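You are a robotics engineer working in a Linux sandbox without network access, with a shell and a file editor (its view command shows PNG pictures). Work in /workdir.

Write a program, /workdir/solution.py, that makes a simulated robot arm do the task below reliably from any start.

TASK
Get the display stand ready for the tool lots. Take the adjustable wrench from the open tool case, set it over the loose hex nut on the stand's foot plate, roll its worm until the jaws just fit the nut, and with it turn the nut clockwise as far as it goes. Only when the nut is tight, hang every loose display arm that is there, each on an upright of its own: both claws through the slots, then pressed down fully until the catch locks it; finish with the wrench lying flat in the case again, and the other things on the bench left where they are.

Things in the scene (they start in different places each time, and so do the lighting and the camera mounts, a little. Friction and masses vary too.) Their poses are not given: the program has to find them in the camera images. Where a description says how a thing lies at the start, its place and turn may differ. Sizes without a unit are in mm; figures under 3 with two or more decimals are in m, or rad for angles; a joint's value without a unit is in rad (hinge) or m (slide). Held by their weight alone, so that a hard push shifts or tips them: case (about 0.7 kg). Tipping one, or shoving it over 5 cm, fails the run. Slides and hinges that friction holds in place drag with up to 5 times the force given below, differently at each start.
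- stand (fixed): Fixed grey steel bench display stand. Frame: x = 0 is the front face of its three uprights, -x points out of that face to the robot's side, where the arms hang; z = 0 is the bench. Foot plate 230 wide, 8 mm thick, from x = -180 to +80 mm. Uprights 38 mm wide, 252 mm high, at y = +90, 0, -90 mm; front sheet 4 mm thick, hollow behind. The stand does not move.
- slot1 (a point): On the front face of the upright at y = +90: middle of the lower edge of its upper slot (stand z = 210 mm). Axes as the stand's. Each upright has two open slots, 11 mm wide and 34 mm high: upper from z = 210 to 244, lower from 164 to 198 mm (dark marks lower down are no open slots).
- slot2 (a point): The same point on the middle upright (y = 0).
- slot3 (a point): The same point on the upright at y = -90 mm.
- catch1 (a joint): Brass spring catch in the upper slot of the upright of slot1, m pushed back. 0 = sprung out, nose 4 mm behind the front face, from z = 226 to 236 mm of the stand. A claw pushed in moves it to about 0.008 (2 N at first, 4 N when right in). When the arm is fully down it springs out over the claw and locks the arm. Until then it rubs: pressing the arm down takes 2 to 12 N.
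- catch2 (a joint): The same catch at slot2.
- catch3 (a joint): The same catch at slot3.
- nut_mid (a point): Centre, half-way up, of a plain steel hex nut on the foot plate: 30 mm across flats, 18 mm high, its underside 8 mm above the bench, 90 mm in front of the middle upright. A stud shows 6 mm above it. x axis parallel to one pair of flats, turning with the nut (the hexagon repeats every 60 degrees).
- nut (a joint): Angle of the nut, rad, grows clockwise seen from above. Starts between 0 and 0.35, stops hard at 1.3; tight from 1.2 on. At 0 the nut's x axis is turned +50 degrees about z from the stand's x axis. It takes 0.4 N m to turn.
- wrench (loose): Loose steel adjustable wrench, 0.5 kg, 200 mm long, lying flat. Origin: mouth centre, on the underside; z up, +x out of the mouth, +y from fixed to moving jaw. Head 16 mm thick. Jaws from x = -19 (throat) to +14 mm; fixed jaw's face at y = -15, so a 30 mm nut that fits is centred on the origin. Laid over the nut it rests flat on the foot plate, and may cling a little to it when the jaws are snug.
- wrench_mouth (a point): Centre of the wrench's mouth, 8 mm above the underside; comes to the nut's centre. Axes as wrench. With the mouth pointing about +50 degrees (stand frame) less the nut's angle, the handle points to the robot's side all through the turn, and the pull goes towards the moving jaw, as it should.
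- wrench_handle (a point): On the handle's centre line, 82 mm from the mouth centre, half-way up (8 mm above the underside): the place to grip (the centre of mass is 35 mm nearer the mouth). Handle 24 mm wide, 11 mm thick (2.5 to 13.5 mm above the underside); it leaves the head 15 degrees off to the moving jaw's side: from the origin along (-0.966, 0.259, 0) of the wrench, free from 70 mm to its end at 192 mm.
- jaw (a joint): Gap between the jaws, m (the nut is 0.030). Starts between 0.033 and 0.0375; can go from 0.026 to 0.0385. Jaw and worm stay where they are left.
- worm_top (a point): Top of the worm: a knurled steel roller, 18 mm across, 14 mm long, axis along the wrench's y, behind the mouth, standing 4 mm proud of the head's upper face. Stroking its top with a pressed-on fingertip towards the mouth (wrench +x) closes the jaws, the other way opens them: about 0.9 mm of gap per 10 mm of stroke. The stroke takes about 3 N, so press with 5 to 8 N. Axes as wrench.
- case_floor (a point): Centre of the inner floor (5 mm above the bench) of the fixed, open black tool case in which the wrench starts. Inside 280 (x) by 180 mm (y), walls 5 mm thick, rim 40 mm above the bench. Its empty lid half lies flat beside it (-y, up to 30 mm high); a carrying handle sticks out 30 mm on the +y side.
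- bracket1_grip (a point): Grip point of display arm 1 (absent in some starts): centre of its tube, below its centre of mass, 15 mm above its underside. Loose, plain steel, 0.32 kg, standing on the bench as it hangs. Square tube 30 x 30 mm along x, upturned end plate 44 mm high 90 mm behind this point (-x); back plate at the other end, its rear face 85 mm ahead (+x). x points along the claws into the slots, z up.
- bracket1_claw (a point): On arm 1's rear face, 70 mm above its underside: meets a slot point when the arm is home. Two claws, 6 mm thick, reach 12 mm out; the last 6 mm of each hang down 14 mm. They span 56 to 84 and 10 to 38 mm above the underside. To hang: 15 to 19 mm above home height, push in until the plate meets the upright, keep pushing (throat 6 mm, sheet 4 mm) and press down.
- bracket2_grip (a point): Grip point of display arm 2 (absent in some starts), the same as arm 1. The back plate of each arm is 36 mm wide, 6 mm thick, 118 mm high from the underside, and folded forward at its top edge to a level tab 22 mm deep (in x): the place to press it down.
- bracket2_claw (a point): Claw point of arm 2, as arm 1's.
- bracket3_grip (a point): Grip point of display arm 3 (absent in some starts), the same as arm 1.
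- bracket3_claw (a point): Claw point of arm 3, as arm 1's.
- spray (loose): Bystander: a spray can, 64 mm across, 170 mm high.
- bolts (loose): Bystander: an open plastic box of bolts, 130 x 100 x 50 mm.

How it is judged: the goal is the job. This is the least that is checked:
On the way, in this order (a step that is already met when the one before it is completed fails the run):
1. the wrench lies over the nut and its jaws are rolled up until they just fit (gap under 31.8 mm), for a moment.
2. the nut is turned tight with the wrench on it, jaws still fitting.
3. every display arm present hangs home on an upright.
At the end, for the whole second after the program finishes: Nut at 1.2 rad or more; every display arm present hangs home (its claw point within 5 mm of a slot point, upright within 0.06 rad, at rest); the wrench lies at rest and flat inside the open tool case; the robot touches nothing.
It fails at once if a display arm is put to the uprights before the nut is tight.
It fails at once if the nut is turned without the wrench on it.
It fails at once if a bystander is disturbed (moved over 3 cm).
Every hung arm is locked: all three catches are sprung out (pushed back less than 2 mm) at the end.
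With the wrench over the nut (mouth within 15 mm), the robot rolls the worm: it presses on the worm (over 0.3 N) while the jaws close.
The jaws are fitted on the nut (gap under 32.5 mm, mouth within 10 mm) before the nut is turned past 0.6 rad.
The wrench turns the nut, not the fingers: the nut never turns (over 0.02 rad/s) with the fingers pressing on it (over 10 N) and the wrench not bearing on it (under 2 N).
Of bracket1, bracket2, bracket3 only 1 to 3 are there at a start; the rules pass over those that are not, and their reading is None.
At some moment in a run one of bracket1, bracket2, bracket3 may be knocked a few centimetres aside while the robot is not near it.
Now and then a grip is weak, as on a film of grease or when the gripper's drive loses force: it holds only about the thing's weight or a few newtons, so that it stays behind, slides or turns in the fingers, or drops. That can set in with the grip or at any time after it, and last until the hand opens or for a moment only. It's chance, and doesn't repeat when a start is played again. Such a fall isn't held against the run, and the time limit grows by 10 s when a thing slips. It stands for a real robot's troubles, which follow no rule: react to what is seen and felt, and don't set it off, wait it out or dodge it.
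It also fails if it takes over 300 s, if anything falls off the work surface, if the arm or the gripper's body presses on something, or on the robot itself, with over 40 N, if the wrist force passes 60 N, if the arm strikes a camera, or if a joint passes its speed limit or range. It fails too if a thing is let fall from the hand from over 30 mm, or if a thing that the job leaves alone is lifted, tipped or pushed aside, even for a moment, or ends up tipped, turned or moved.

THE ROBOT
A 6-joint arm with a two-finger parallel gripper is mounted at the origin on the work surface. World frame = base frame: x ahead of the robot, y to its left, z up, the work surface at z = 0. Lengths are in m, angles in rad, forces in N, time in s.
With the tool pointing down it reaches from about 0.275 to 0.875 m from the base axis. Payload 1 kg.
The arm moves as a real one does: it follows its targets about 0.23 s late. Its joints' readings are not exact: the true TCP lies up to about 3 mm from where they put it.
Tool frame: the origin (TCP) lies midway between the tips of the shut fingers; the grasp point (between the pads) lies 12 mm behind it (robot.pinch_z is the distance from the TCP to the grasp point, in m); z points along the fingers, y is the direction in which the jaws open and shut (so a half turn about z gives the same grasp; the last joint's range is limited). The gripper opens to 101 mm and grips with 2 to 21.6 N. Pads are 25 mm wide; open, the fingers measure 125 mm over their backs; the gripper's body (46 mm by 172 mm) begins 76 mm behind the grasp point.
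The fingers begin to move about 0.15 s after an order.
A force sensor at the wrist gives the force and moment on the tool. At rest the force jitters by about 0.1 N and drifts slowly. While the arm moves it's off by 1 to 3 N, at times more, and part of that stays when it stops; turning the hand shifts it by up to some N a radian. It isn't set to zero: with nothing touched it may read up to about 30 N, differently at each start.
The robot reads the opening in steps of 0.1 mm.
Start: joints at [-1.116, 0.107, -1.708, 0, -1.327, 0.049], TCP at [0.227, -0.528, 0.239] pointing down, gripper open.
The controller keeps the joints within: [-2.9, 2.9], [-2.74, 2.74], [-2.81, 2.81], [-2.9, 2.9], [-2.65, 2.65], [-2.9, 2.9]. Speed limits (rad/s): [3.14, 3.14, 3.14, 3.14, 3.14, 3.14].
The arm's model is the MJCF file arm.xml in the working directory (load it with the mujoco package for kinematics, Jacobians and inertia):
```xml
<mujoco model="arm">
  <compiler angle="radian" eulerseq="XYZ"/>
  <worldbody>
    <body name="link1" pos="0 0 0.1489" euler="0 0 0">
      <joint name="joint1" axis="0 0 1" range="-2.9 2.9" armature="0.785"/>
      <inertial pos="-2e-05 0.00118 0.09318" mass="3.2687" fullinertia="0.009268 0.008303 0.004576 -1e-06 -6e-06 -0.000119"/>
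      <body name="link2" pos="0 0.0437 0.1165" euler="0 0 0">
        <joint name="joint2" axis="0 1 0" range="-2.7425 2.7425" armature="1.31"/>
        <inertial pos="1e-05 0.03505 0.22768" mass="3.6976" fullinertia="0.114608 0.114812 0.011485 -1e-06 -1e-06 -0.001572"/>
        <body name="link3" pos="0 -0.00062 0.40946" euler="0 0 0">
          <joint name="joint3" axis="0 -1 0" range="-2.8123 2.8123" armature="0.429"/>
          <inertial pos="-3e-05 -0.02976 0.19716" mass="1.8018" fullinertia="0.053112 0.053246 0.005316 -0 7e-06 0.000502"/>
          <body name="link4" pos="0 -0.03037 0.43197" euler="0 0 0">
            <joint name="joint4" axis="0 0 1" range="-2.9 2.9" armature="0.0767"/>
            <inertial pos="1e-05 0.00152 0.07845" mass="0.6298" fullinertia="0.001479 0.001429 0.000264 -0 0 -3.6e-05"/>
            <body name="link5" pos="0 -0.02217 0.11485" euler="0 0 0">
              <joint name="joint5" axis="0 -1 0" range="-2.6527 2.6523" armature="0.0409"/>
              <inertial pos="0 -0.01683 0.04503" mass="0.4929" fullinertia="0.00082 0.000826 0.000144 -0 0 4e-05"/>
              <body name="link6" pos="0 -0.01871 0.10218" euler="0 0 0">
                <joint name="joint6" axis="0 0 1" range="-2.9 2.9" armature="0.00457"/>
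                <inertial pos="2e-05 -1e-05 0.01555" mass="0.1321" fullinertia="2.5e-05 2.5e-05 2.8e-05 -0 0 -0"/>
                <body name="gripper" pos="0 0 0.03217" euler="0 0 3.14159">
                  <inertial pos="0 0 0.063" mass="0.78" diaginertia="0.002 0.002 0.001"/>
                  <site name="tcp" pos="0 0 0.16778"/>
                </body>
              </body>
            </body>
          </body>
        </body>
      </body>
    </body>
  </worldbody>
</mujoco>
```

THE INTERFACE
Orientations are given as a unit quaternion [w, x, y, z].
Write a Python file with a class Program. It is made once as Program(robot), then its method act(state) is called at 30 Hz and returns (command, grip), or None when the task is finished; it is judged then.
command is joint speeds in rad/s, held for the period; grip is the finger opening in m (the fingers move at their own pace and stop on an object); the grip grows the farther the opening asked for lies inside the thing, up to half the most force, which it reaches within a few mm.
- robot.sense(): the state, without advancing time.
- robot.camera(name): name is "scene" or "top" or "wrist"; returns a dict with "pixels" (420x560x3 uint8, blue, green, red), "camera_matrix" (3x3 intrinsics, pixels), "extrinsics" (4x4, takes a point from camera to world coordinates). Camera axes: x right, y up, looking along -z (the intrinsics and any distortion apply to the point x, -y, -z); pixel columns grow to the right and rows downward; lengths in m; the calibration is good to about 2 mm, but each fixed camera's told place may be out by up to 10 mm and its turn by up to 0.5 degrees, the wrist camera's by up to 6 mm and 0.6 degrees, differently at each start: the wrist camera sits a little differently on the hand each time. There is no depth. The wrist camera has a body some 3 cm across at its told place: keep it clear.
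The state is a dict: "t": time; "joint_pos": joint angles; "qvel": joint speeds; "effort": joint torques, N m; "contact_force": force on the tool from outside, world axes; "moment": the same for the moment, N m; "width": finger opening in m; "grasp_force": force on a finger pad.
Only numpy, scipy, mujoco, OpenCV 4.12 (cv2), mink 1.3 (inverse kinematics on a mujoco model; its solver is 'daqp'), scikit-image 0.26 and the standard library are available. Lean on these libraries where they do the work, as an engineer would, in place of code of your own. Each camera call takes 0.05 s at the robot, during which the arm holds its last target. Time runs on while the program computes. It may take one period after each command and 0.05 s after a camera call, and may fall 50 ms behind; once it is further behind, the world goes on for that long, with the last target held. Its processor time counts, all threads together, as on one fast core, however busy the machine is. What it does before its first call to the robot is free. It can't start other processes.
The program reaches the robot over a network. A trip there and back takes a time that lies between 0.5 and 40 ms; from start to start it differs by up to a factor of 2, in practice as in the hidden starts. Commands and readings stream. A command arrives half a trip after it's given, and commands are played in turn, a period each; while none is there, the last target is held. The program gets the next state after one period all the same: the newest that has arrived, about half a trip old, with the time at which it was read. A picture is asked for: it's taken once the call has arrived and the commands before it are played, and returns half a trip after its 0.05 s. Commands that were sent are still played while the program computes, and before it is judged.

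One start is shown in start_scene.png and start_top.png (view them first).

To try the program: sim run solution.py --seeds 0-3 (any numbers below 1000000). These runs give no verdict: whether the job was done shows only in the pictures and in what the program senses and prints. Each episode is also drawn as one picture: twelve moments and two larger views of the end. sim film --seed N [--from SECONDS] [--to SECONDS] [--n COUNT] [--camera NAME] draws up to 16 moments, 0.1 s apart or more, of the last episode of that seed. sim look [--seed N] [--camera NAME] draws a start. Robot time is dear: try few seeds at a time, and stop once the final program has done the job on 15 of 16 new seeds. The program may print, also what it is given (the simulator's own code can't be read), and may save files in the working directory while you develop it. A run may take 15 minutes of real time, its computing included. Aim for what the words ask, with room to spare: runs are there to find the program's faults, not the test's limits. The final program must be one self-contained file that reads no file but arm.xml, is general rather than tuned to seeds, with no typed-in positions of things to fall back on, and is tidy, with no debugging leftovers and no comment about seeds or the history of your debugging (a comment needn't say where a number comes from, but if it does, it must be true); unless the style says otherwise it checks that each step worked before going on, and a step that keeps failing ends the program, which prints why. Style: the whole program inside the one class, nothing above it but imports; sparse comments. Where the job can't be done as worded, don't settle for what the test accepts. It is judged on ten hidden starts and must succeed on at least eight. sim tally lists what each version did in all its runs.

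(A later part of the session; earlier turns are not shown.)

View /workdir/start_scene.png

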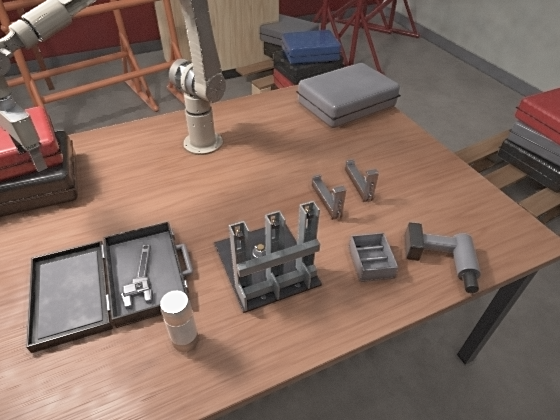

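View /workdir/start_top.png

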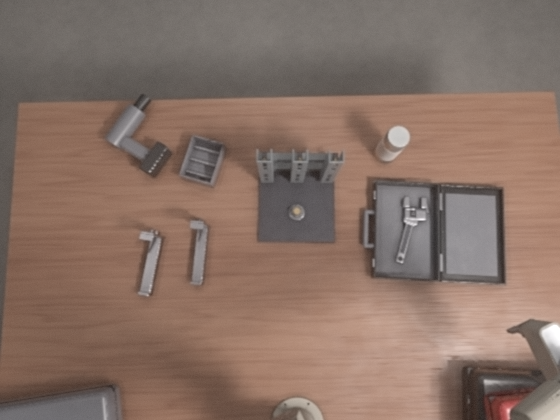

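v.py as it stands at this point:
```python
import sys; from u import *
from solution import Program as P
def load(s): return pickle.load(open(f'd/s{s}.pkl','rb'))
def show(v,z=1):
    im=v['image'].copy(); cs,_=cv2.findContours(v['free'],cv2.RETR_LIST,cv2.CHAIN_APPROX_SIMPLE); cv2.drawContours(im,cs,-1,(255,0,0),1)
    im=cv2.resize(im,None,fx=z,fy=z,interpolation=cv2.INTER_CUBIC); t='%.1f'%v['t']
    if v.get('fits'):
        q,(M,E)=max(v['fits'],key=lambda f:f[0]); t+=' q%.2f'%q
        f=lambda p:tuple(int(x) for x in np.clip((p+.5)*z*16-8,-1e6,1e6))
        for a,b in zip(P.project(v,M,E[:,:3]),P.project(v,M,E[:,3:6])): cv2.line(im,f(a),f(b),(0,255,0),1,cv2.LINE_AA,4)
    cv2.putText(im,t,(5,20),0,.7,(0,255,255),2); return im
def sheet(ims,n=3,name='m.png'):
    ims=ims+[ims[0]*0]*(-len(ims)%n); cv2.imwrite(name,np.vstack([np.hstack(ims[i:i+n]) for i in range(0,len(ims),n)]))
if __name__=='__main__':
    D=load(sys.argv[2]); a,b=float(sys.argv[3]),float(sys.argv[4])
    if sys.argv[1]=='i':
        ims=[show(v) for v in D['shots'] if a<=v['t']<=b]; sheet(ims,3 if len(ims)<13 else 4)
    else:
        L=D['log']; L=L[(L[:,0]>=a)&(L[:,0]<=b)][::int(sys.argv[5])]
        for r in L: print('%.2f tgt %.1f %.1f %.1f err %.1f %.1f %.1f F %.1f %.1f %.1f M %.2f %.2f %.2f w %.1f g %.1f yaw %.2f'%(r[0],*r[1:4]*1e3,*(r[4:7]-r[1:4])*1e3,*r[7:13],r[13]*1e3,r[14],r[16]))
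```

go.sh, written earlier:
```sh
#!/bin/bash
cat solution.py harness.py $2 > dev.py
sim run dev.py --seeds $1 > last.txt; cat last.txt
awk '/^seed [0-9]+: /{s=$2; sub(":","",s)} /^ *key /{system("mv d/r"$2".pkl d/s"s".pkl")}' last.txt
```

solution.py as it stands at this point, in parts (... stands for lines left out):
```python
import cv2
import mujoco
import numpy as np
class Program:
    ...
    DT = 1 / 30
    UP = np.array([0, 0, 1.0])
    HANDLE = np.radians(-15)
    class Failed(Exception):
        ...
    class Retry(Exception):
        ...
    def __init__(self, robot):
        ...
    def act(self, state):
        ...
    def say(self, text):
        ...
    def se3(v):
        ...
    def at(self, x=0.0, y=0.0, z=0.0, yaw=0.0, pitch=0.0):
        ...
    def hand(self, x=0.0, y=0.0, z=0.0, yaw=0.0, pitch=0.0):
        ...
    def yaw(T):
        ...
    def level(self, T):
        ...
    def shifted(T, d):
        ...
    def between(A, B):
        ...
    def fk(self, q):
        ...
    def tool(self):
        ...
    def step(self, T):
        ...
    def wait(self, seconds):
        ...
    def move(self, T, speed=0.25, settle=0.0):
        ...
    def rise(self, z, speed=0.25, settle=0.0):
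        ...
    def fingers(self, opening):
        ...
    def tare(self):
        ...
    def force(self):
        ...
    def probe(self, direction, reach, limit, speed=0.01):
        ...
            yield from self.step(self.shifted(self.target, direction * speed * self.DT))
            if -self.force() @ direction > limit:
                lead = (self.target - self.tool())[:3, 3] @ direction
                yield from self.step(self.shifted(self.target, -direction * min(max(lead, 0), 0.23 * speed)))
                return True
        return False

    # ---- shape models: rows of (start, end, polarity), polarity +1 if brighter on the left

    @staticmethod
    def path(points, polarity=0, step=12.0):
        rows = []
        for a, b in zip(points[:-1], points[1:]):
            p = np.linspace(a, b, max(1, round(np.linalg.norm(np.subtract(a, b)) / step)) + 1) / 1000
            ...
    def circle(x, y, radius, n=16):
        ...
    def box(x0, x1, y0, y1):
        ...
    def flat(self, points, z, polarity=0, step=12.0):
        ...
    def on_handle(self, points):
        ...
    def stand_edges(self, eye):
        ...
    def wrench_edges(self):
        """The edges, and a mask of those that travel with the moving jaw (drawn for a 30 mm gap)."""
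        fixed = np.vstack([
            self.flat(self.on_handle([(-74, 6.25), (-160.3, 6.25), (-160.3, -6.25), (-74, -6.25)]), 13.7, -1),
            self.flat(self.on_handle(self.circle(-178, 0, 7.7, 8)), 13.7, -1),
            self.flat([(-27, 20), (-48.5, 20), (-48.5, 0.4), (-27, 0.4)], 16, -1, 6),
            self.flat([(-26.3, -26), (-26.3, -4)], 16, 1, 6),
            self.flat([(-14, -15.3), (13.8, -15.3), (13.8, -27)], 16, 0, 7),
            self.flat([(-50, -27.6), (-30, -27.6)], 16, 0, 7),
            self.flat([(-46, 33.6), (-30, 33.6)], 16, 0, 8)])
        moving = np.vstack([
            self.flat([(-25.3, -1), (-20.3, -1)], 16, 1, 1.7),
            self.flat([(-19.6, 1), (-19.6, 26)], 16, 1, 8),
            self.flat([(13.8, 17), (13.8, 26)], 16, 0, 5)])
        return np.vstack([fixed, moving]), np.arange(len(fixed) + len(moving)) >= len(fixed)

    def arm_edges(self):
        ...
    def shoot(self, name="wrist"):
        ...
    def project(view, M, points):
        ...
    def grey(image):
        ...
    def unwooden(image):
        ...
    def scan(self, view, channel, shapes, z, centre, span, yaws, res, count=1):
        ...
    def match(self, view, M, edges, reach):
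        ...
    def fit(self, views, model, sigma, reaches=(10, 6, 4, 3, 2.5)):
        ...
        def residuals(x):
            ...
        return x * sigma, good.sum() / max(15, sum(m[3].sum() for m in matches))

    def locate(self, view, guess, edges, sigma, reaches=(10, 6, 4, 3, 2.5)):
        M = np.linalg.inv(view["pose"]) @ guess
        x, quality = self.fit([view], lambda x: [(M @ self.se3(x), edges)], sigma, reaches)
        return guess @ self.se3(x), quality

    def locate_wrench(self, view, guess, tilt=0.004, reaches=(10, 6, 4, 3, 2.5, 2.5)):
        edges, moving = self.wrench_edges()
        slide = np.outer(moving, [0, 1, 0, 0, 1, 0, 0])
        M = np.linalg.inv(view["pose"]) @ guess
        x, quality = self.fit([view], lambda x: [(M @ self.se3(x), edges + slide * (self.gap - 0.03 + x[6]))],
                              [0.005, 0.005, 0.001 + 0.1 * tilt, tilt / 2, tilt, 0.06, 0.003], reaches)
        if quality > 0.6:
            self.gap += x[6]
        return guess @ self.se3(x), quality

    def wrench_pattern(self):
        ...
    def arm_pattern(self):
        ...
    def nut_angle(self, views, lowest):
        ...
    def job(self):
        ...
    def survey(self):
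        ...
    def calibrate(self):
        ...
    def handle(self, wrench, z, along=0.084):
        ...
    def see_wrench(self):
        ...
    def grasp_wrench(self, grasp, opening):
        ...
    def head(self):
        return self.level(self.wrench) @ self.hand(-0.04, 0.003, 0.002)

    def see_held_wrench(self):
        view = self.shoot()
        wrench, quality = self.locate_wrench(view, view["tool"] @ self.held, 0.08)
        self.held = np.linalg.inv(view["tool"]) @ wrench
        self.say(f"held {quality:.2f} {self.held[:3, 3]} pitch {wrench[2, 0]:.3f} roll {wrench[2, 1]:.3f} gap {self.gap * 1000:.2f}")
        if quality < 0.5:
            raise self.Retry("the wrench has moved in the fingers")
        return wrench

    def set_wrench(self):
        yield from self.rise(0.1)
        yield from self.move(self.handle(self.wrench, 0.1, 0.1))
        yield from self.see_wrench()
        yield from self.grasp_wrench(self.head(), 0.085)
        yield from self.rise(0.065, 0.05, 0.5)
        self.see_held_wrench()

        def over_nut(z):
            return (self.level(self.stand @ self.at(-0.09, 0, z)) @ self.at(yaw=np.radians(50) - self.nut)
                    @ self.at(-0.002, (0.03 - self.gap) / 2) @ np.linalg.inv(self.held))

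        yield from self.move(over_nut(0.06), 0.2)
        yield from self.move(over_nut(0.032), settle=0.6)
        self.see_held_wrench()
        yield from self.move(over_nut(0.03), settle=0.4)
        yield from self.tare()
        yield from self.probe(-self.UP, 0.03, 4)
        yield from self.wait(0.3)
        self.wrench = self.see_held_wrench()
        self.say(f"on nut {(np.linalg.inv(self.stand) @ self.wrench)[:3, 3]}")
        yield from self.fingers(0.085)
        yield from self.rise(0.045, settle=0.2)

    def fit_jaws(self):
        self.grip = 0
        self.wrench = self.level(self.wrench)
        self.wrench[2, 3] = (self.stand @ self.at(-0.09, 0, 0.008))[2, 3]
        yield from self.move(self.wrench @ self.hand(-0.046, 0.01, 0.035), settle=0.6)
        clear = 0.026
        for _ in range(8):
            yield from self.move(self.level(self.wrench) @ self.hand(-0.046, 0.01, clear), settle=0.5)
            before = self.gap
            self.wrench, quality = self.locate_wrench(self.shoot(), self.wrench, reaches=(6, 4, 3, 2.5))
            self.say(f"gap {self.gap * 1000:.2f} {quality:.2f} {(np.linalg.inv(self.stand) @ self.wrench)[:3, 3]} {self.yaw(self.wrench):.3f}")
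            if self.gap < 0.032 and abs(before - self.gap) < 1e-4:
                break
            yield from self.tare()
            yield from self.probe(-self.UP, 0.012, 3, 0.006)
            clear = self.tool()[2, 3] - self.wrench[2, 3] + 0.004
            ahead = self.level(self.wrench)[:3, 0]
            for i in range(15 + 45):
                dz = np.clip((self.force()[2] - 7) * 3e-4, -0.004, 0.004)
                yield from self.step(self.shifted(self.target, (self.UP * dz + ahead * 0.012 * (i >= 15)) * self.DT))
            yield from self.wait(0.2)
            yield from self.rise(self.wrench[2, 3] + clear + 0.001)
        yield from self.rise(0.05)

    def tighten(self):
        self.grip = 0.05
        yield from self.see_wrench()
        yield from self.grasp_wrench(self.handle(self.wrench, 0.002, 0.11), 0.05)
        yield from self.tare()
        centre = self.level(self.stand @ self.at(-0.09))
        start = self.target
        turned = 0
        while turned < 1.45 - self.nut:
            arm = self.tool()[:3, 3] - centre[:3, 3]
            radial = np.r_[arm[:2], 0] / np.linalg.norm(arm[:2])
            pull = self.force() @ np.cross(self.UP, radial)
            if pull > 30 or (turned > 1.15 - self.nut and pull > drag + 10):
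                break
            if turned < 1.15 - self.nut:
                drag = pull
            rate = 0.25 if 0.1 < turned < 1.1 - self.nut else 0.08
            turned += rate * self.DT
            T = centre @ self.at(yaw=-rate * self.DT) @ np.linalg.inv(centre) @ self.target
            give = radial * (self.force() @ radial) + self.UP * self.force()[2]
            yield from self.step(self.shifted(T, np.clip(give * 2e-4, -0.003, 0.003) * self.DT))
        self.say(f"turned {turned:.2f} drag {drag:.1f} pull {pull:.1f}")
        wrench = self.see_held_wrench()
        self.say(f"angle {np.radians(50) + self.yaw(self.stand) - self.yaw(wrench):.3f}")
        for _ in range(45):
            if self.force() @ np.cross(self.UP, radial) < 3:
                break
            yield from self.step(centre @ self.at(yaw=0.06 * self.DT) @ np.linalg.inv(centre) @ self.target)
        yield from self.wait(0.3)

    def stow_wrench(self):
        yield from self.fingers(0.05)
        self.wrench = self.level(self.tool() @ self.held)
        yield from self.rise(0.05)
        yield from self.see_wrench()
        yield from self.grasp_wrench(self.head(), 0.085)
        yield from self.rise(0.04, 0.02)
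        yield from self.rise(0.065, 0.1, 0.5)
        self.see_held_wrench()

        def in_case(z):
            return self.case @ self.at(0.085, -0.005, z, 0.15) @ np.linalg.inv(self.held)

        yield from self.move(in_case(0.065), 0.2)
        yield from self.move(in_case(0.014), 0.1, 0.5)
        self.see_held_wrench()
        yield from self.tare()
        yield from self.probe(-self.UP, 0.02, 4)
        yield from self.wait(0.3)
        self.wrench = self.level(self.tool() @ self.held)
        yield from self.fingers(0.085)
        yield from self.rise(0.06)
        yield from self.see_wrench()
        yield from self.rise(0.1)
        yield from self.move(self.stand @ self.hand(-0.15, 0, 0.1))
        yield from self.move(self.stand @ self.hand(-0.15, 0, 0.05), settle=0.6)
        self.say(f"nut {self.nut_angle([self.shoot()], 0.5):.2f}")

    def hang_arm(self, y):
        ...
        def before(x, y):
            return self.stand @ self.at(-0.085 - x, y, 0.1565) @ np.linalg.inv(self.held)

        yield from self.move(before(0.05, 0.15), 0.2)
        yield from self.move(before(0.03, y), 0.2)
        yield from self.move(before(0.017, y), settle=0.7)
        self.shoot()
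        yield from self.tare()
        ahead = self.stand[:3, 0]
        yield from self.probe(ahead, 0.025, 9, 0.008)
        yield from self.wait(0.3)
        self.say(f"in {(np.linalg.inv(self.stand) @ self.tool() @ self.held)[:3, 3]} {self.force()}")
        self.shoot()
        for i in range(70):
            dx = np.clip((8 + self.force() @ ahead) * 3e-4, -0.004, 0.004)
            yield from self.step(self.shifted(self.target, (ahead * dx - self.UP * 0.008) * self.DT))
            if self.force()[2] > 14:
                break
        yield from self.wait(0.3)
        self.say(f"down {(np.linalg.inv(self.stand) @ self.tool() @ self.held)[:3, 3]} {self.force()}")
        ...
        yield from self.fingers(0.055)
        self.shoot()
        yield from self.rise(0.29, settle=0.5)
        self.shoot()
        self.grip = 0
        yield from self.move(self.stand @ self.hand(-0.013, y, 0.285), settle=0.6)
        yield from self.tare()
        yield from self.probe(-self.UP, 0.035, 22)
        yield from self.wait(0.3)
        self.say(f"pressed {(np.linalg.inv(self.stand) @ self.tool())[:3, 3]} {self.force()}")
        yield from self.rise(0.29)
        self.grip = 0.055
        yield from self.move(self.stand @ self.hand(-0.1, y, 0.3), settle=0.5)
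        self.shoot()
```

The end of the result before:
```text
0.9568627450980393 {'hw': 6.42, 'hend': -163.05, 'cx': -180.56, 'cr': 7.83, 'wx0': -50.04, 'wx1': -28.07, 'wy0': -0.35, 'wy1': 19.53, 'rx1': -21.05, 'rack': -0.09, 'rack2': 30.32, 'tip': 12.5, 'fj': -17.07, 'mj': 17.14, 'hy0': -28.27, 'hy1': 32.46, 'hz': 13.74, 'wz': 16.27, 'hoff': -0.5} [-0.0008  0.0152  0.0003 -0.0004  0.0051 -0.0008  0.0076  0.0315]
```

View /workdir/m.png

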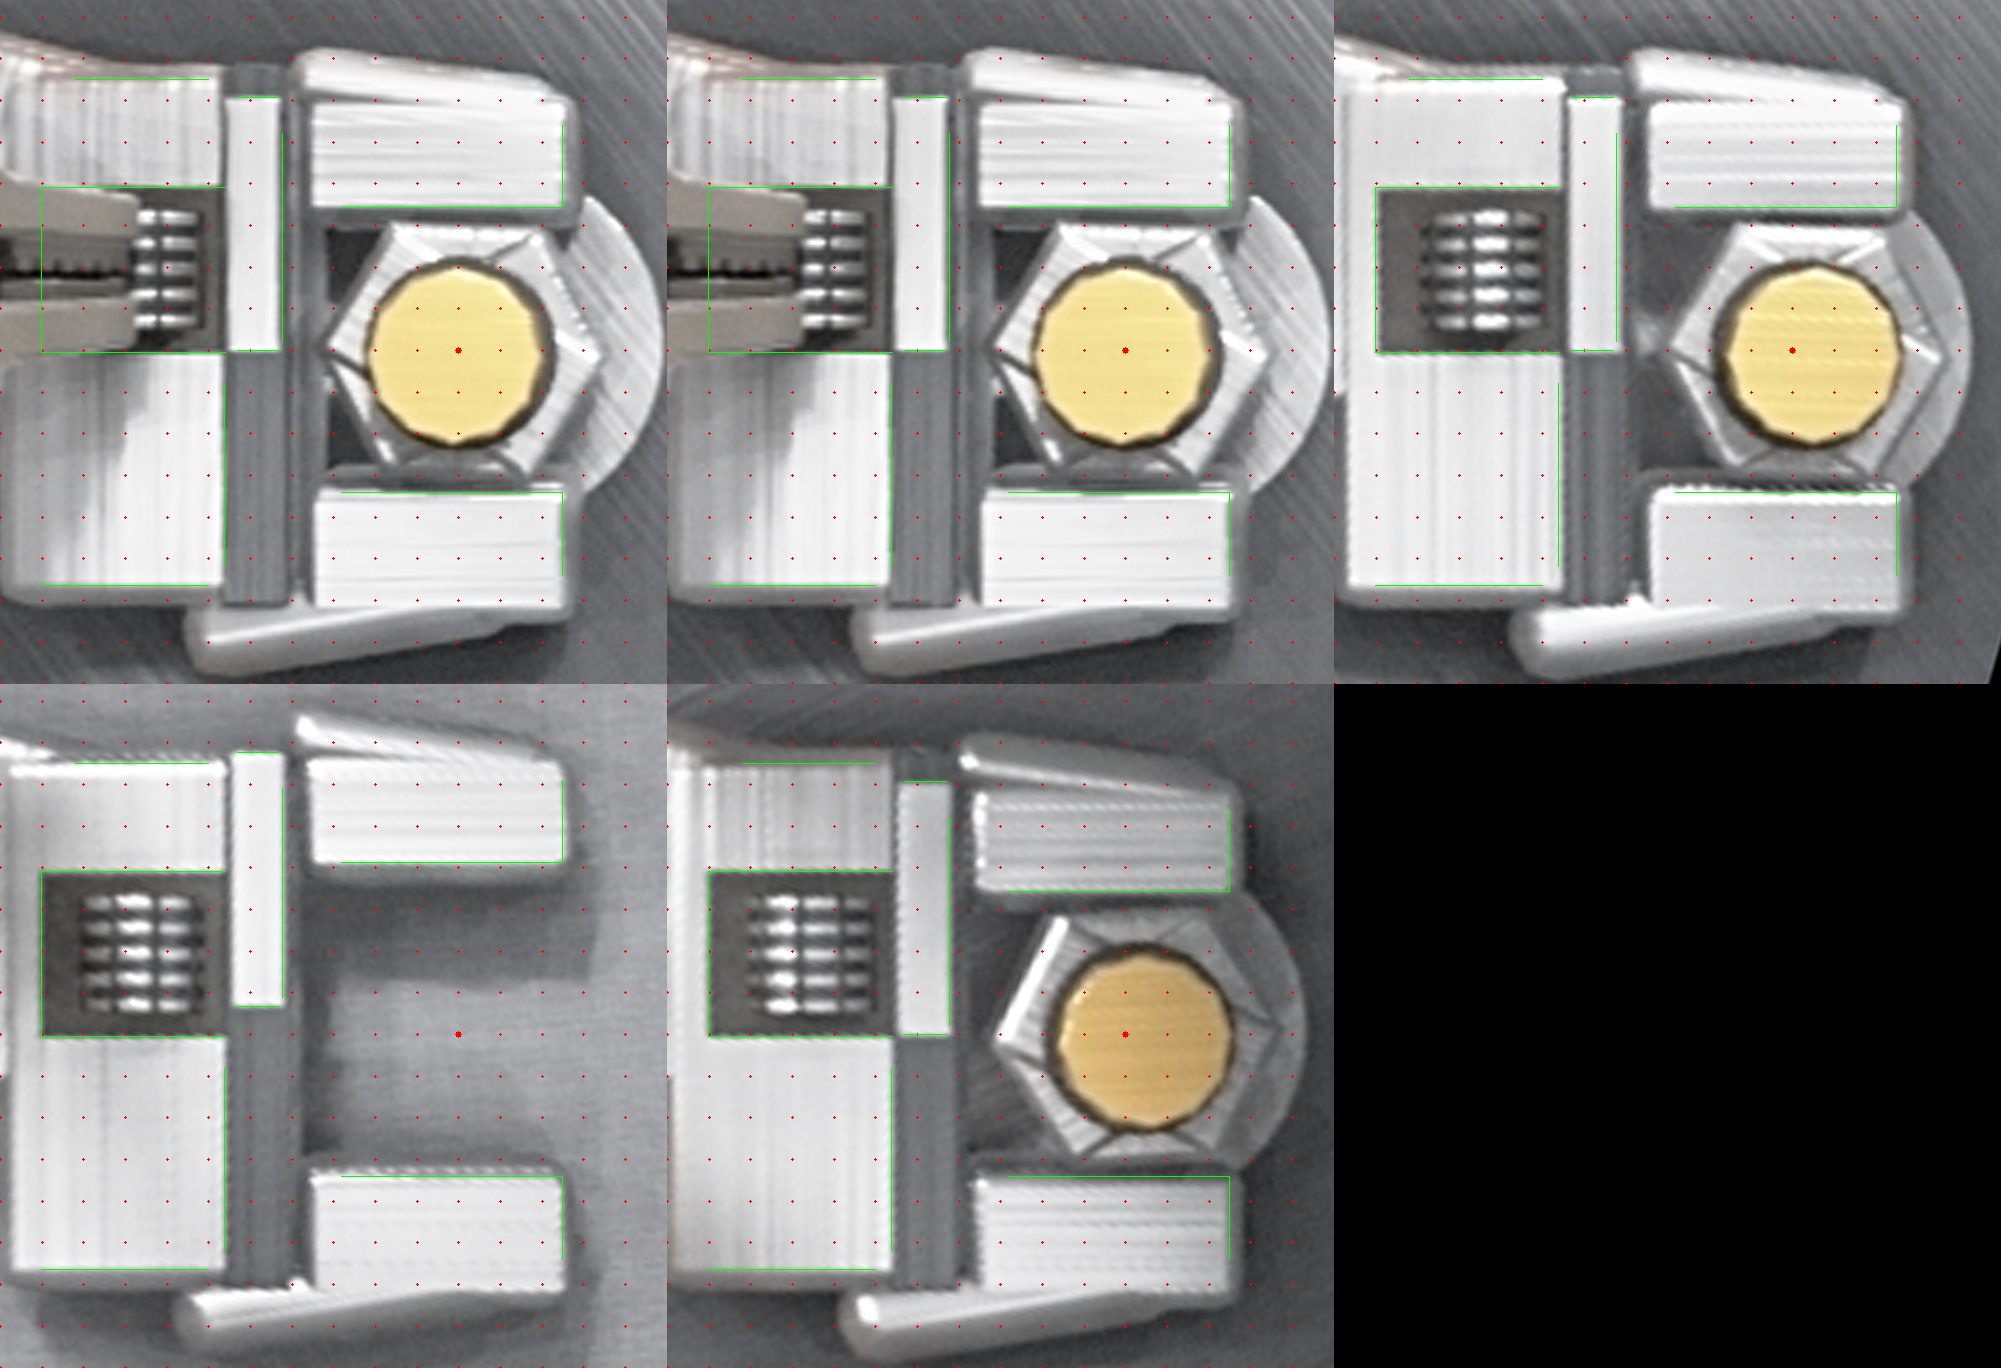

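```bash
cd /workdir; python - <<'E'
s=open('solution.py').read()
def sub(a,b,new):
    global s
    i=s.index(a); j=s.index(b,i); s=s[:i]+new+s[j:]
sub("        fixed = np.vstack([","        return np.vstack([fixed",'''        fixed = np.vstack([
            self.flat(self.on_handle([(-76, 6.4), (-163, 6.4), (-163, -6.4), (-76, -6.4)]), 13.7, -1),
            self.flat(self.on_handle(self.circle(-180.5, 0, 7.8, 8)), 13.7, -1),
            self.flat([(-28, 19.9), (-50, 19.9), (-50, 0), (-28, 0)], 16.3, -1, 6),
            self.flat([(-28, -26), (-28, -4)], 16.3, 1, 6),
            self.flat([(-14, -16.7), (12.5, -16.7), (12.5, -27)], 16, 0, 7),
            self.flat([(-50, -27.9), (-30, -27.9)], 16, 0, 7),
            self.flat([(-46, 32.8), (-30, 32.8)], 16, 0, 8)])
        moving = np.vstack([
            self.flat([(-26.5, 0.3), (-21.5, 0.3)], 16.3, 1, 1.3),
            self.flat([(-21, 2), (-21, 28)], 16.3, 1, 8),
            self.flat([(-14, 17.5), (12.5, 17.5), (12.5, 27)], 16, 0, 9)])
''')
s=s.replace("[0.005, 0.005, 0.001 + 0.1 * tilt, tilt / 2, tilt, 0.06, 0.003]","[0.005, 0.005, 0.1 * tilt, tilt / 2, tilt, 0.06, 0.003]").replace("guess, tilt=0.004","guess, tilt=0.002")
s=s.replace("self.held, 0.08)","self.held, 0.012)")
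s=s.replace("""    # ---- shape models""","""    def relax(self):
        \"\"\"Take the load off a contact by aiming at where the hand is.\"\"\"
        yield from self.wait(0.2)
        yield from self.move(self.shifted(self.target, (self.tool() - self.target)[:3, 3]), settle=0.2)

    # ---- shape models""")
s=s.replace("""        yield from self.probe(-self.UP, 0.03, 4)
        yield from self.wait(0.3)
        self.wrench = self.see_held_wrench()
""","""        yield from self.probe(-self.UP, 0.03, 4, 0.015)
        yield from self.relax()
        self.wrench = self.see_held_wrench()
""")
s=s.replace("self.hand(-0.04, 0.003, 0.002)","self.hand(-0.042, 0.002, 0.002)")
sub("    def fit_jaws","    def stow_wrench",'''    def fit_jaws(self):
        self.grip = 0
        self.wrench = self.level(self.wrench)
        self.wrench[2, 3] = (self.stand @ self.at(-0.09, 0, 0.008))[2, 3]
        yield from self.move(self.wrench @ self.hand(-0.047, 0.01, 0.035), settle=0.5)
        for _ in range(10):
            yield from self.move(self.level(self.wrench) @ self.hand(-0.047, 0.01, 0.024), settle=0.5)
            self.wrench, quality = self.locate_wrench(self.shoot(), self.wrench, reaches=(6, 4, 3, 2.5))
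            self.say(f"gap {self.gap * 1000:.2f} {quality:.2f} {(np.linalg.inv(self.stand) @ self.wrench)[:3, 3]} {self.yaw(self.wrench):.3f}")
            if self.gap < 0.0308:
                break
            yield from self.stroke(min((self.gap - 0.0305) / 0.09, 0.016), 7)
        yield from self.rise(0.05)

    def stroke(self, length, press):
        ahead = self.level(self.wrench)[:3, 0] * np.sign(length)
        yield from self.tare()
        yield from self.probe(-self.UP, 0.012, 3, 0.01)
        start = self.tool()
        for i in range(8 + int((abs(length) + 0.014) / 0.014 / self.DT)):
            if (self.tool() - start)[:3, 3] @ ahead > abs(length) - 0.002:
                break
            dz = np.clip((self.force()[2] - press) * 4e-4, -0.004, 0.004)
            yield from self.step(self.shifted(self.target, (self.UP * dz + ahead * 0.014 * (i >= 8)) * self.DT))
        lead = (self.target - self.tool())[:3, 3] @ ahead
        yield from self.step(self.shifted(self.target, -ahead * (lead - 0.002)))
        yield from self.rise(start[2, 3] + 0.006, settle=0.1)

    def tighten(self):
        self.grip = 0.05
        yield from self.see_wrench()
        yield from self.grasp_wrench(self.handle(self.wrench, 0.002, 0.102), 0.05)
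        yield from self.tare()
        centre = self.level(self.stand @ self.at(-0.09))
        start = self.target
        left = 1.3 - np.radians(50) - self.yaw(self.stand) + self.yaw(self.wrench)

        def bearing(T):
            return np.arctan2(*(centre - T)[1::-1, 3])

        def swung(angle):
            return centre @ self.at(yaw=-angle) @ np.linalg.inv(centre) @ start

        def pull():
            return self.force() @ self.at(yaw=bearing(self.tool()))[:3, 1] * -1

        ordered = flex = drag = 0
        while ordered < left + 0.35:
            turned = bearing(start) - bearing(self.tool())
            if turned < left - 0.1:
                drag += 0.15 * (pull() - drag)
            if pull() > 32 or (turned >= left - 0.1 and pull() > drag + 7):
                break
            rate = 0.28 if 0.05 < ordered < left - 0.12 else 0.1
            ordered += rate * self.DT
            flex += 0.08 * (ordered - turned - 0.28 * rate - flex)
            T = swung(ordered - flex)
            T[:3, 3] = swung(ordered)[:3, 3]
            yield from self.step(T)
        self.say(f"left {left:.2f} ordered {ordered:.2f} turned {turned:.2f} drag {drag:.1f} pull {pull():.1f}")
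        yield from self.wait(0.3)
        turned = bearing(start) - bearing(self.tool())
        yield from self.move(swung(turned - 0.015), settle=0.5)
        self.wrench = self.level(swung(turned) @ self.held)
        yield from self.fingers(0.05)
        yield from self.rise(0.05)
        yield from self.see_wrench()
        self.say(f"angle {np.radians(50) + self.yaw(self.stand) - self.yaw(self.wrench):.3f}")

''')
sub("    def stow_wrench","        yield from self.grasp_wrench(self.head(), 0.085)\n        yield from self.rise(0.04","    def stow_wrench(self):\n")
s=s.replace("""        yield from self.probe(-self.UP, 0.02, 4)
        yield from self.wait(0.3)
        self.wrench = self.level(self.tool() @ self.held)
""","""        yield from self.probe(-self.UP, 0.02, 4, 0.015)
        yield from self.relax()
        self.wrench = self.level(self.tool() @ self.held)
        self.wrench[2, 3] = 0.005 + self.stand[2, 3]
""")
s=s.replace("yield from self.probe(ahead, 0.025, 9, 0.008)","yield from self.probe(ahead, 0.035, 9, 0.012)")
s=s.replace("np.clip((8 + self.force() @ ahead) * 3e-4","np.clip((9 + self.force() @ ahead) * 8e-4")
s=s.replace("self.probe(-self.UP, 0.035, 22)","self.probe(-self.UP, 0.045, 22, 0.015)")
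open('solution.py','w').write(s)
E
./go.sh 0;  python v.py i 0 62 110
```

View /workdir/m.png

```text
seed 0: ran (63.43 s, 2.08 s of it while the program computed)
  peaks (forces smoothed over 0.04 s; joint_speed as a share of its limit): {'wrist_N': 26.91, 'joint_speed': 0.69}
  printed:
    key 237774116
      0.0 s  stand 0.94 [ 0.586 -0.072] -0.10
      0.0 s  wrench 0.52 [ 0.589 -0.342] -0.02
      0.0 s  case 0.62 [ 0.5043 -0.3373] 0.06
      0.0 s  arm 0.93 [0.506 0.188] 0.08
      0.0 s  arm 0.93 [0.538 0.292] -0.10
      0.0 s  arm 0.90 [0.47  0.416] -0.10
      0.0 s  arm 0.60 [ 0.574 -0.164] -0.10
      0.0 s  arm 0.59 [0.598 0.024] -0.16
     10.8 s  calibrated 0.94 [  1.8115  -3.9328  -1.2288   0.4017  -1.0028 -18.0272  -3.0488   1.3017  -0.7997   6.5353  -7.712  -13.8354] nut 0.02
     13.8 s  wrench 0.66 1.00 [ 0.5845 -0.3423  0.0038] gap 33.44
     16.6 s  grip 0.0660 10.8
     18.3 s  held 0.97 [0.0414 0.0016 0.0019] pitch 0.000 roll 0.001 gap 33.46
     20.6 s  held 0.97 [0.0415 0.0015 0.0019] pitch 0.001 roll -0.001 gap 33.45
     24.1 s  held 1.00 [0.0415 0.0015 0.0018] pitch 0.001 roll 0.000 gap 33.50
     24.1 s  on nut [-0.0896 -0.0027  0.0086]
     27.2 s  gap 33.46 0.97 [-0.0896 -0.0027  0.008 ] 0.738
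     31.5 s  gap 32.21 1.00 [-0.0896 -0.0027  0.008 ] 0.736
     35.8 s  gap 30.87 1.00 [-0.0901 -0.0017  0.008 ] 0.755
     39.2 s  gap 30.42 0.97 [-0.0903 -0.0014  0.008 ] 0.763
     40.8 s  wrench 0.63 0.98 [ 0.5776 -0.0715  0.0067] gap 30.29
     43.7 s  grip 0.0240 10.8
     53.1 s  left 1.31 ordered 1.66 turned 1.44 drag 8.3 pull 14.0
     56.6 s  wrench 0.38 0.93 [ 0.5764 -0.0703  0.0067] gap 30.53
     56.6 s  angle 1.417
     59.6 s  grip 0.0660 10.8
     62.0 s  held 0.46 [0.0431 0.0017 0.0021] pitch -0.010 roll -0.005 gap 30.53
     62.0 s  stopped: the wrench has moved in the fingers
seed 0 drawn, picture: /workdir/pics/film_6_0.png
1 run
```

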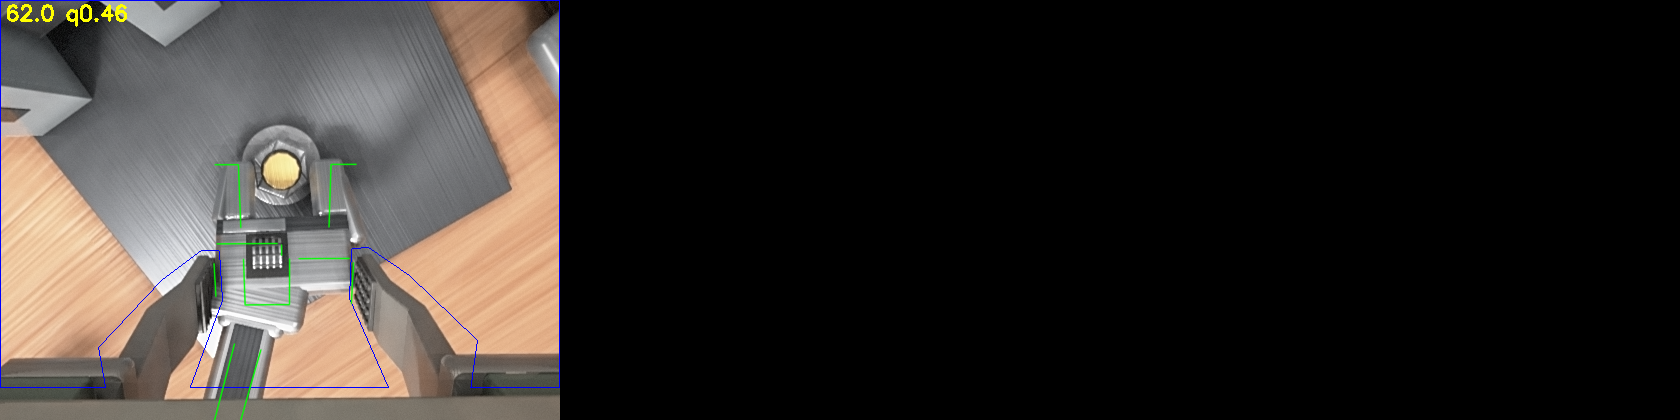

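```bash
cd /workdir; python v.py l 0 43.5 55.5 6; echo; python v.py l 0 59 62 4; python - <<'E'
from v import *
D=load(0); S=D['shots']; ims=[]
p=P.__new__(P); p.stand=D['stand']
for t in (40.8,56.6):
    v=min(S,key=lambda v:abs(v['t']-t)); M=v['fits'][-1][1][0]; W=v['pose']@M
    c=dict(pixels=v['image'],camera_matrix=v['K'],extrinsics=np.linalg.inv(M))
    ims.append(rect(c,(0,0,.017),0,(-.055,.025),(-.04,.042),.00012,.005))
v=S[-1]; v['image']=v['image'].astype(np.float32); print(p.nut_angle([v],.6))
sheet(ims,2)
E
```

View /workdir/m.png

```text
43.52 tgt 488.1 -120.4 8.7 err 0.1 -0.2 0.0 F 0.2 1.0 -0.4 M 0.15 -0.16 0.00 w 24.0 g 10.8 yaw 0.50
43.72 tgt 488.1 -120.4 8.7 err 0.1 -0.2 0.0 F -0.2 0.5 -0.2 M 0.10 -0.14 0.01 w 24.0 g 10.8 yaw 0.50
43.92 tgt 487.8 -119.8 8.7 err 0.4 -0.8 0.0 F 0.1 -0.1 -0.2 M 0.07 -0.13 0.03 w 24.0 g 10.8 yaw 0.49
44.12 tgt 486.8 -118.0 8.7 err 1.2 -2.4 -0.0 F 0.2 0.0 0.8 M 0.11 -0.13 0.11 w 24.0 g 10.8 yaw 0.47
44.32 tgt 485.9 -116.2 8.7 err 1.2 -2.9 -0.0 F -0.3 -0.1 1.1 M 0.07 -0.08 0.17 w 24.0 g 10.8 yaw 0.45
44.52 tgt 484.0 -112.1 8.7 err 1.9 -5.3 -0.0 F -0.1 -0.4 1.6 M -0.03 0.01 0.17 w 24.0 g 10.8 yaw 0.40
44.72 tgt 481.8 -106.8 8.7 err 1.9 -7.4 -0.0 F -1.1 -1.4 2.0 M -0.13 0.21 0.23 w 24.0 g 10.8 yaw 0.34
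44.92 tgt 479.9 -101.4 8.7 err 2.5 -9.5 -0.0 F -0.8 -3.0 0.7 M -0.59 0.10 0.29 w 24.2 g 10.9 yaw 0.29
45.12 tgt 478.3 -95.9 8.7 err 3.3 -11.5 -0.0 F 0.4 -6.0 -0.8 M -1.02 -0.12 0.31 w 24.5 g 11.0 yaw 0.25
45.32 tgt 477.1 -90.3 8.7 err 2.8 -12.1 0.0 F 0.5 -5.7 -1.4 M -1.11 -0.10 0.23 w 24.5 g 10.9 yaw 0.21
45.52 tgt 476.1 -84.6 8.7 err 2.3 -12.7 0.0 F 0.2 -6.9 -1.2 M -1.25 -0.09 0.16 w 24.4 g 10.8 yaw 0.16
45.72 tgt 475.5 -78.9 8.7 err 1.6 -13.2 0.0 F 0.3 -6.6 -0.9 M -1.36 -0.05 0.10 w 24.4 g 10.7 yaw 0.11
45.92 tgt 475.2 -73.2 8.7 err 1.0 -13.6 0.0 F -0.0 -7.1 -1.0 M -1.44 -0.02 0.06 w 24.3 g 10.6 yaw 0.06
46.12 tgt 475.2 -67.4 8.7 err 0.2 -13.8 0.0 F -0.3 -8.2 -0.2 M -1.51 0.07 0.06 w 24.3 g 10.7 yaw 0.01
46.32 tgt 475.5 -61.7 8.7 err -0.7 -14.0 -0.0 F -0.3 -8.0 -0.6 M -1.55 0.12 0.06 w 24.2 g 10.7 yaw -0.04
46.52 tgt 476.2 -56.0 8.7 err -1.5 -14.1 -0.0 F -0.3 -7.1 -0.0 M -1.58 0.18 0.06 w 24.2 g 10.7 yaw -0.10
46.72 tgt 477.1 -50.4 8.7 err -2.3 -14.2 -0.0 F -1.4 -7.5 0.8 M -1.61 0.26 0.08 w 24.2 g 10.7 yaw -0.15
46.92 tgt 478.4 -44.8 8.7 err -3.1 -14.2 -0.0 F -0.6 -6.7 1.5 M -1.62 0.30 0.09 w 24.2 g 10.7 yaw -0.20
47.12 tgt 480.0 -39.2 8.7 err -3.9 -14.1 -0.1 F -0.5 -7.6 1.5 M -1.65 0.27 0.10 w 24.1 g 10.7 yaw -0.26
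47.32 tgt 481.9 -33.8 8.7 err -4.8 -14.2 -0.1 F -0.0 -7.4 1.8 M -1.65 0.31 0.12 w 24.2 g 10.7 yaw -0.31
47.52 tgt 484.1 -28.5 8.7 err -5.6 -14.1 -0.1 F -0.8 -8.0 1.8 M -1.66 0.38 0.13 w 24.2 g 10.7 yaw -0.37
47.72 tgt 486.6 -23.4 8.7 err -6.5 -14.0 -0.1 F -1.0 -6.9 2.7 M -1.65 0.46 0.16 w 24.2 g 10.8 yaw -0.42
47.92 tgt 489.4 -18.4 8.7 err -7.4 -13.9 -0.1 F -0.4 -7.0 3.2 M -1.64 0.53 0.18 w 24.2 g 10.8 yaw -0.47
48.12 tgt 492.4 -13.5 8.7 err -8.4 -13.8 -0.1 F -1.9 -7.0 3.8 M -1.61 0.62 0.22 w 24.2 g 10.8 yaw -0.53
48.32 tgt 495.8 -8.8 8.7 err -9.3 -13.6 -0.2 F -2.2 -7.4 4.7 M -1.61 0.71 0.24 w 24.2 g 10.8 yaw -0.58
48.52 tgt 498.6 -5.3 8.7 err -9.5 -12.5 -0.2 F -2.4 -6.9 5.9 M -1.60 0.82 0.29 w 24.2 g 10.8 yaw -0.61
48.72 tgt 499.9 -3.7 8.7 err -8.5 -10.3 -0.3 F -2.6 -7.8 6.2 M -1.65 0.93 0.27 w 24.2 g 10.8 yaw -0.62
48.92 tgt 501.2 -2.2 8.7 err -8.6 -10.0 -0.3 F -3.0 -7.7 6.2 M -1.74 1.03 0.25 w 24.1 g 10.8 yaw -0.64
49.12 tgt 502.6 -0.7 8.7 err -9.0 -10.0 -0.3 F -3.2 -7.7 7.3 M -1.75 1.09 0.26 w 24.1 g 10.8 yaw -0.66
49.32 tgt 504.0 0.8 8.7 err -9.3 -10.0 -0.3 F -3.4 -7.3 7.9 M -1.75 1.13 0.26 w 24.1 g 10.8 yaw -0.68
49.52 tgt 505.5 2.3 8.7 err -9.7 -10.0 -0.4 F -4.1 -7.7 7.8 M -1.74 1.20 0.28 w 24.1 g 10.8 yaw -0.70
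49.72 tgt 506.9 3.7 8.7 err -10.0 -10.0 -0.4 F -3.9 -7.6 8.4 M -1.73 1.24 0.28 w 24.1 g 10.8 yaw -0.71
49.92 tgt 508.4 5.1 8.7 err -10.4 -10.1 -0.4 F -4.1 -7.4 7.9 M -1.76 1.31 0.29 w 24.2 g 10.9 yaw -0.73
50.12 tgt 509.9 6.5 8.7 err -10.8 -10.1 -0.4 F -3.9 -7.2 8.7 M -1.73 1.36 0.29 w 24.2 g 10.9 yaw -0.75
50.32 tgt 511.5 7.8 8.7 err -11.2 -10.1 -0.5 F -4.3 -7.4 8.9 M -1.74 1.43 0.30 w 24.2 g 10.9 yaw -0.77
50.52 tgt 513.1 9.1 8.7 err -11.7 -10.2 -0.5 F -5.1 -7.4 8.8 M -1.74 1.51 0.31 w 24.2 g 10.8 yaw -0.78
50.72 tgt 514.7 10.4 8.7 err -12.1 -10.2 -0.5 F -5.2 -7.3 9.5 M -1.75 1.58 0.32 w 24.2 g 10.8 yaw -0.80
50.92 tgt 516.3 11.6 8.7 err -12.6 -10.3 -0.5 F -5.8 -7.2 10.1 M -1.76 1.66 0.32 w 24.2 g 10.8 yaw -0.82
51.12 tgt 518.0 12.8 8.7 err -13.1 -10.3 -0.6 F -6.3 -7.8 10.8 M -1.77 1.75 0.32 w 24.2 g 10.8 yaw -0.83
51.32 tgt 519.6 14.0 8.7 err -13.7 -10.4 -0.6 F -5.9 -7.7 11.0 M -1.77 1.83 0.34 w 24.3 g 10.8 yaw -0.85
51.52 tgt 521.3 15.2 8.7 err -14.3 -10.5 -0.7 F -6.0 -7.3 11.2 M -1.76 1.91 0.33 w 24.3 g 10.8 yaw -0.86
51.72 tgt 523.1 16.3 8.7 err -14.8 -10.5 -0.7 F -6.9 -7.9 12.0 M -1.79 2.01 0.32 w 24.3 g 10.8 yaw -0.88
51.92 tgt 524.8 17.3 8.7 err -15.4 -10.5 -0.8 F -7.4 -7.7 11.9 M -1.77 2.12 0.32 w 24.3 g 10.8 yaw -0.89
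52.12 tgt 526.6 18.4 8.7 err -16.0 -10.5 -0.8 F -7.9 -7.6 12.3 M -1.76 2.20 0.32 w 24.3 g 10.8 yaw -0.91
52.32 tgt 528.4 19.4 8.7 err -16.7 -10.6 -0.9 F -8.1 -8.0 12.9 M -1.77 2.29 0.32 w 24.3 g 10.8 yaw -0.92
52.52 tgt 530.2 20.3 8.7 err -17.3 -10.6 -0.9 F -8.2 -7.7 13.6 M -1.74 2.41 0.33 w 24.3 g 10.8 yaw -0.94
52.72 tgt 532.0 21.3 8.7 err -17.9 -10.6 -1.0 F -8.8 -7.1 13.8 M -1.73 2.51 0.33 w 24.4 g 11.2 yaw -0.95
52.92 tgt 533.9 22.2 8.7 err -18.9 -10.8 -1.0 F -9.7 -8.1 15.1 M -1.76 2.64 0.38 w 24.4 g 12.7 yaw -0.97
53.12 tgt 535.7 23.0 8.7 err -20.0 -11.2 -1.0 F -11.0 -8.1 16.5 M -1.83 2.79 0.46 w 24.4 g 15.8 yaw -0.98
53.32 tgt 535.7 23.0 8.7 err -19.2 -10.8 -1.0 F -11.8 -8.5 17.2 M -1.86 2.89 0.50 w 24.4 g 18.2 yaw -0.98
53.52 tgt 534.0 22.0 8.7 err -17.4 -9.7 -1.0 F -12.1 -8.7 17.7 M -1.88 2.98 0.53 w 24.4 g 19.6 yaw -0.98
53.72 tgt 519.1 13.2 8.7 err -2.4 -0.8 -1.0 F -11.6 -8.0 16.3 M -1.84 2.88 0.46 w 24.4 g 18.0 yaw -0.94
53.92 tgt 515.6 11.1 8.7 err 1.2 1.2 -1.2 F -1.8 -1.8 5.7 M -0.64 1.21 0.26 w 24.2 g 10.8 yaw -0.93
54.12 tgt 515.6 11.1 8.7 err 0.4 0.7 -0.9 F 3.3 0.4 1.6 M -0.08 0.36 0.26 w 24.0 g 10.8 yaw -0.93
54.32 tgt 515.6 11.1 8.7 err 0.0 0.5 -0.8 F 3.5 1.2 -0.1 M -0.07 0.24 0.25 w 24.0 g 10.8 yaw -0.93
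54.52 tgt 515.6 11.1 8.7 err -0.1 0.3 -0.7 F 3.6 1.7 -1.2 M -0.02 0.19 0.27 w 24.0 g 10.8 yaw -0.93
54.72 tgt 515.6 11.1 8.7 err 1.6 1.2 0.9 F 3.5 3.5 0.6 M 0.38 -0.01 0.12 w 40.6 g 0.0 yaw -0.93
54.92 tgt 515.6 11.1 8.7 err 1.3 0.7 0.9 F 4.0 3.4 0.1 M 0.41 -0.02 0.12 w 49.8 g 0.0 yaw -0.93
55.12 tgt 515.6 11.1 8.9 err 0.7 0.4 0.6 F 3.6 3.2 -0.0 M 0.41 0.00 0.12 w 50.0 g 0.0 yaw -0.93
55.32 tgt 515.6 11.1 29.4 err 0.2 0.1 -20.0 F 3.8 3.6 -0.3 M 0.42 -0.01 0.11 w 50.0 g 0.0 yaw -0.93

59.02 tgt 544.5 -42.9 8.7 err 0.2 0.0 0.3 F 2.7 3.6 0.2 M 0.37 0.01 0.09 w 85.0 g 0.0 yaw -0.66
59.15 tgt 544.5 -42.9 8.7 err 0.1 0.0 0.1 F 2.6 3.6 0.1 M 0.36 -0.00 0.08 w 85.0 g 0.0 yaw -0.66
59.28 tgt 544.5 -42.9 8.7 err 0.0 0.0 0.1 F 2.6 3.6 0.1 M 0.36 0.01 0.10 w 77.2 g 0.0 yaw -0.66
59.42 tgt 544.5 -42.9 8.7 err 0.0 0.0 0.0 F 2.6 3.7 -0.0 M 0.36 0.00 0.10 w 66.0 g 10.8 yaw -0.66
59.55 tgt 544.5 -42.9 8.7 err 0.0 0.0 0.0 F 2.6 3.5 -0.1 M 0.35 0.01 0.10 w 66.0 g 10.8 yaw -0.66
59.68 tgt 544.5 -42.9 8.9 err 0.0 0.0 -0.2 F 2.7 3.6 0.2 M 0.36 0.00 0.10 w 66.0 g 10.8 yaw -0.66
59.82 tgt 544.5 -42.9 10.0 err 0.0 -0.0 -1.2 F 2.6 3.6 0.0 M 0.36 0.01 0.10 w 66.0 g 10.8 yaw -0.66
59.95 tgt 544.5 -42.9 12.3 err 0.0 0.0 -3.6 F 2.6 3.7 -0.3 M 0.35 -0.01 0.10 w 66.0 g 10.8 yaw -0.66
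60.08 tgt 544.5 -42.9 16.0 err -0.0 -0.0 -7.2 F 4.4 3.1 -3.1 M 0.30 -0.27 0.13 w 66.0 g 10.8 yaw -0.66
60.22 tgt 544.5 -42.9 20.6 err -0.1 -0.1 -11.3 F 6.6 3.0 -8.9 M 0.23 -0.76 0.20 w 66.1 g 10.8 yaw -0.66
60.35 tgt 544.5 -42.9 25.6 err -0.9 -0.4 -13.9 F 8.9 2.2 -11.7 M 0.06 -0.93 0.40 w 66.1 g 10.8 yaw -0.66
60.48 tgt 544.5 -42.9 30.5 err -1.6 -0.5 -14.5 F 8.1 2.1 -11.4 M -0.00 -0.87 0.41 w 66.3 g 10.8 yaw -0.66
60.62 tgt 544.5 -42.9 34.7 err -2.0 -0.7 -13.9 F 7.6 1.5 -11.0 M -0.03 -0.80 0.37 w 66.4 g 10.7 yaw -0.66
60.75 tgt 544.5 -42.9 37.7 err -2.1 -0.9 -12.3 F 8.0 1.1 -10.8 M -0.08 -0.84 0.37 w 66.6 g 10.6 yaw -0.66
60.88 tgt 544.5 -42.9 39.4 err -2.0 -1.2 -10.0 F 8.1 0.8 -10.9 M -0.14 -0.86 0.35 w 66.6 g 10.6 yaw -0.66
61.02 tgt 544.5 -42.9 40.0 err -1.9 -1.4 -7.6 F 8.2 0.2 -11.6 M -0.20 -0.92 0.34 w 66.6 g 10.6 yaw -0.66
61.15 tgt 544.5 -42.9 40.7 err -1.8 -1.6 -6.5 F 8.3 0.4 -11.7 M -0.22 -0.95 0.33 w 66.6 g 10.6 yaw -0.66
61.28 tgt 544.5 -42.9 50.7 err -1.7 -1.7 -15.7 F 8.4 0.4 -11.9 M -0.23 -0.98 0.35 w 66.6 g 10.6 yaw -0.66
61.42 tgt 544.5 -42.9 62.9 err -1.7 -1.9 -25.6 F 8.4 0.3 -12.5 M -0.26 -1.14 0.33 w 66.4 g 10.5 yaw -0.66
61.55 tgt 544.5 -42.9 65.0 err -1.6 -2.0 -18.8 F 8.8 -0.1 -12.8 M -0.29 -1.11 0.29 w 66.3 g 10.6 yaw -0.66
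61.68 tgt 544.5 -42.9 65.0 err -1.1 -2.3 -10.3 F 8.7 -0.5 -13.1 M -0.36 -1.10 0.25 w 66.1 g 10.6 yaw -0.66
61.82 tgt 544.5 -42.9 65.0 err -1.5 -2.1 -7.1 F 8.6 0.3 -12.6 M -0.22 -1.12 0.24 w 66.0 g 10.6 yaw -0.66
61.95 tgt 544.5 -42.9 65.0 err -3.0 -1.0 -5.1 F 6.8 2.3 -7.7 M 0.20 -0.68 0.18 w 66.0 g 10.7 yaw -0.66
1.3
```

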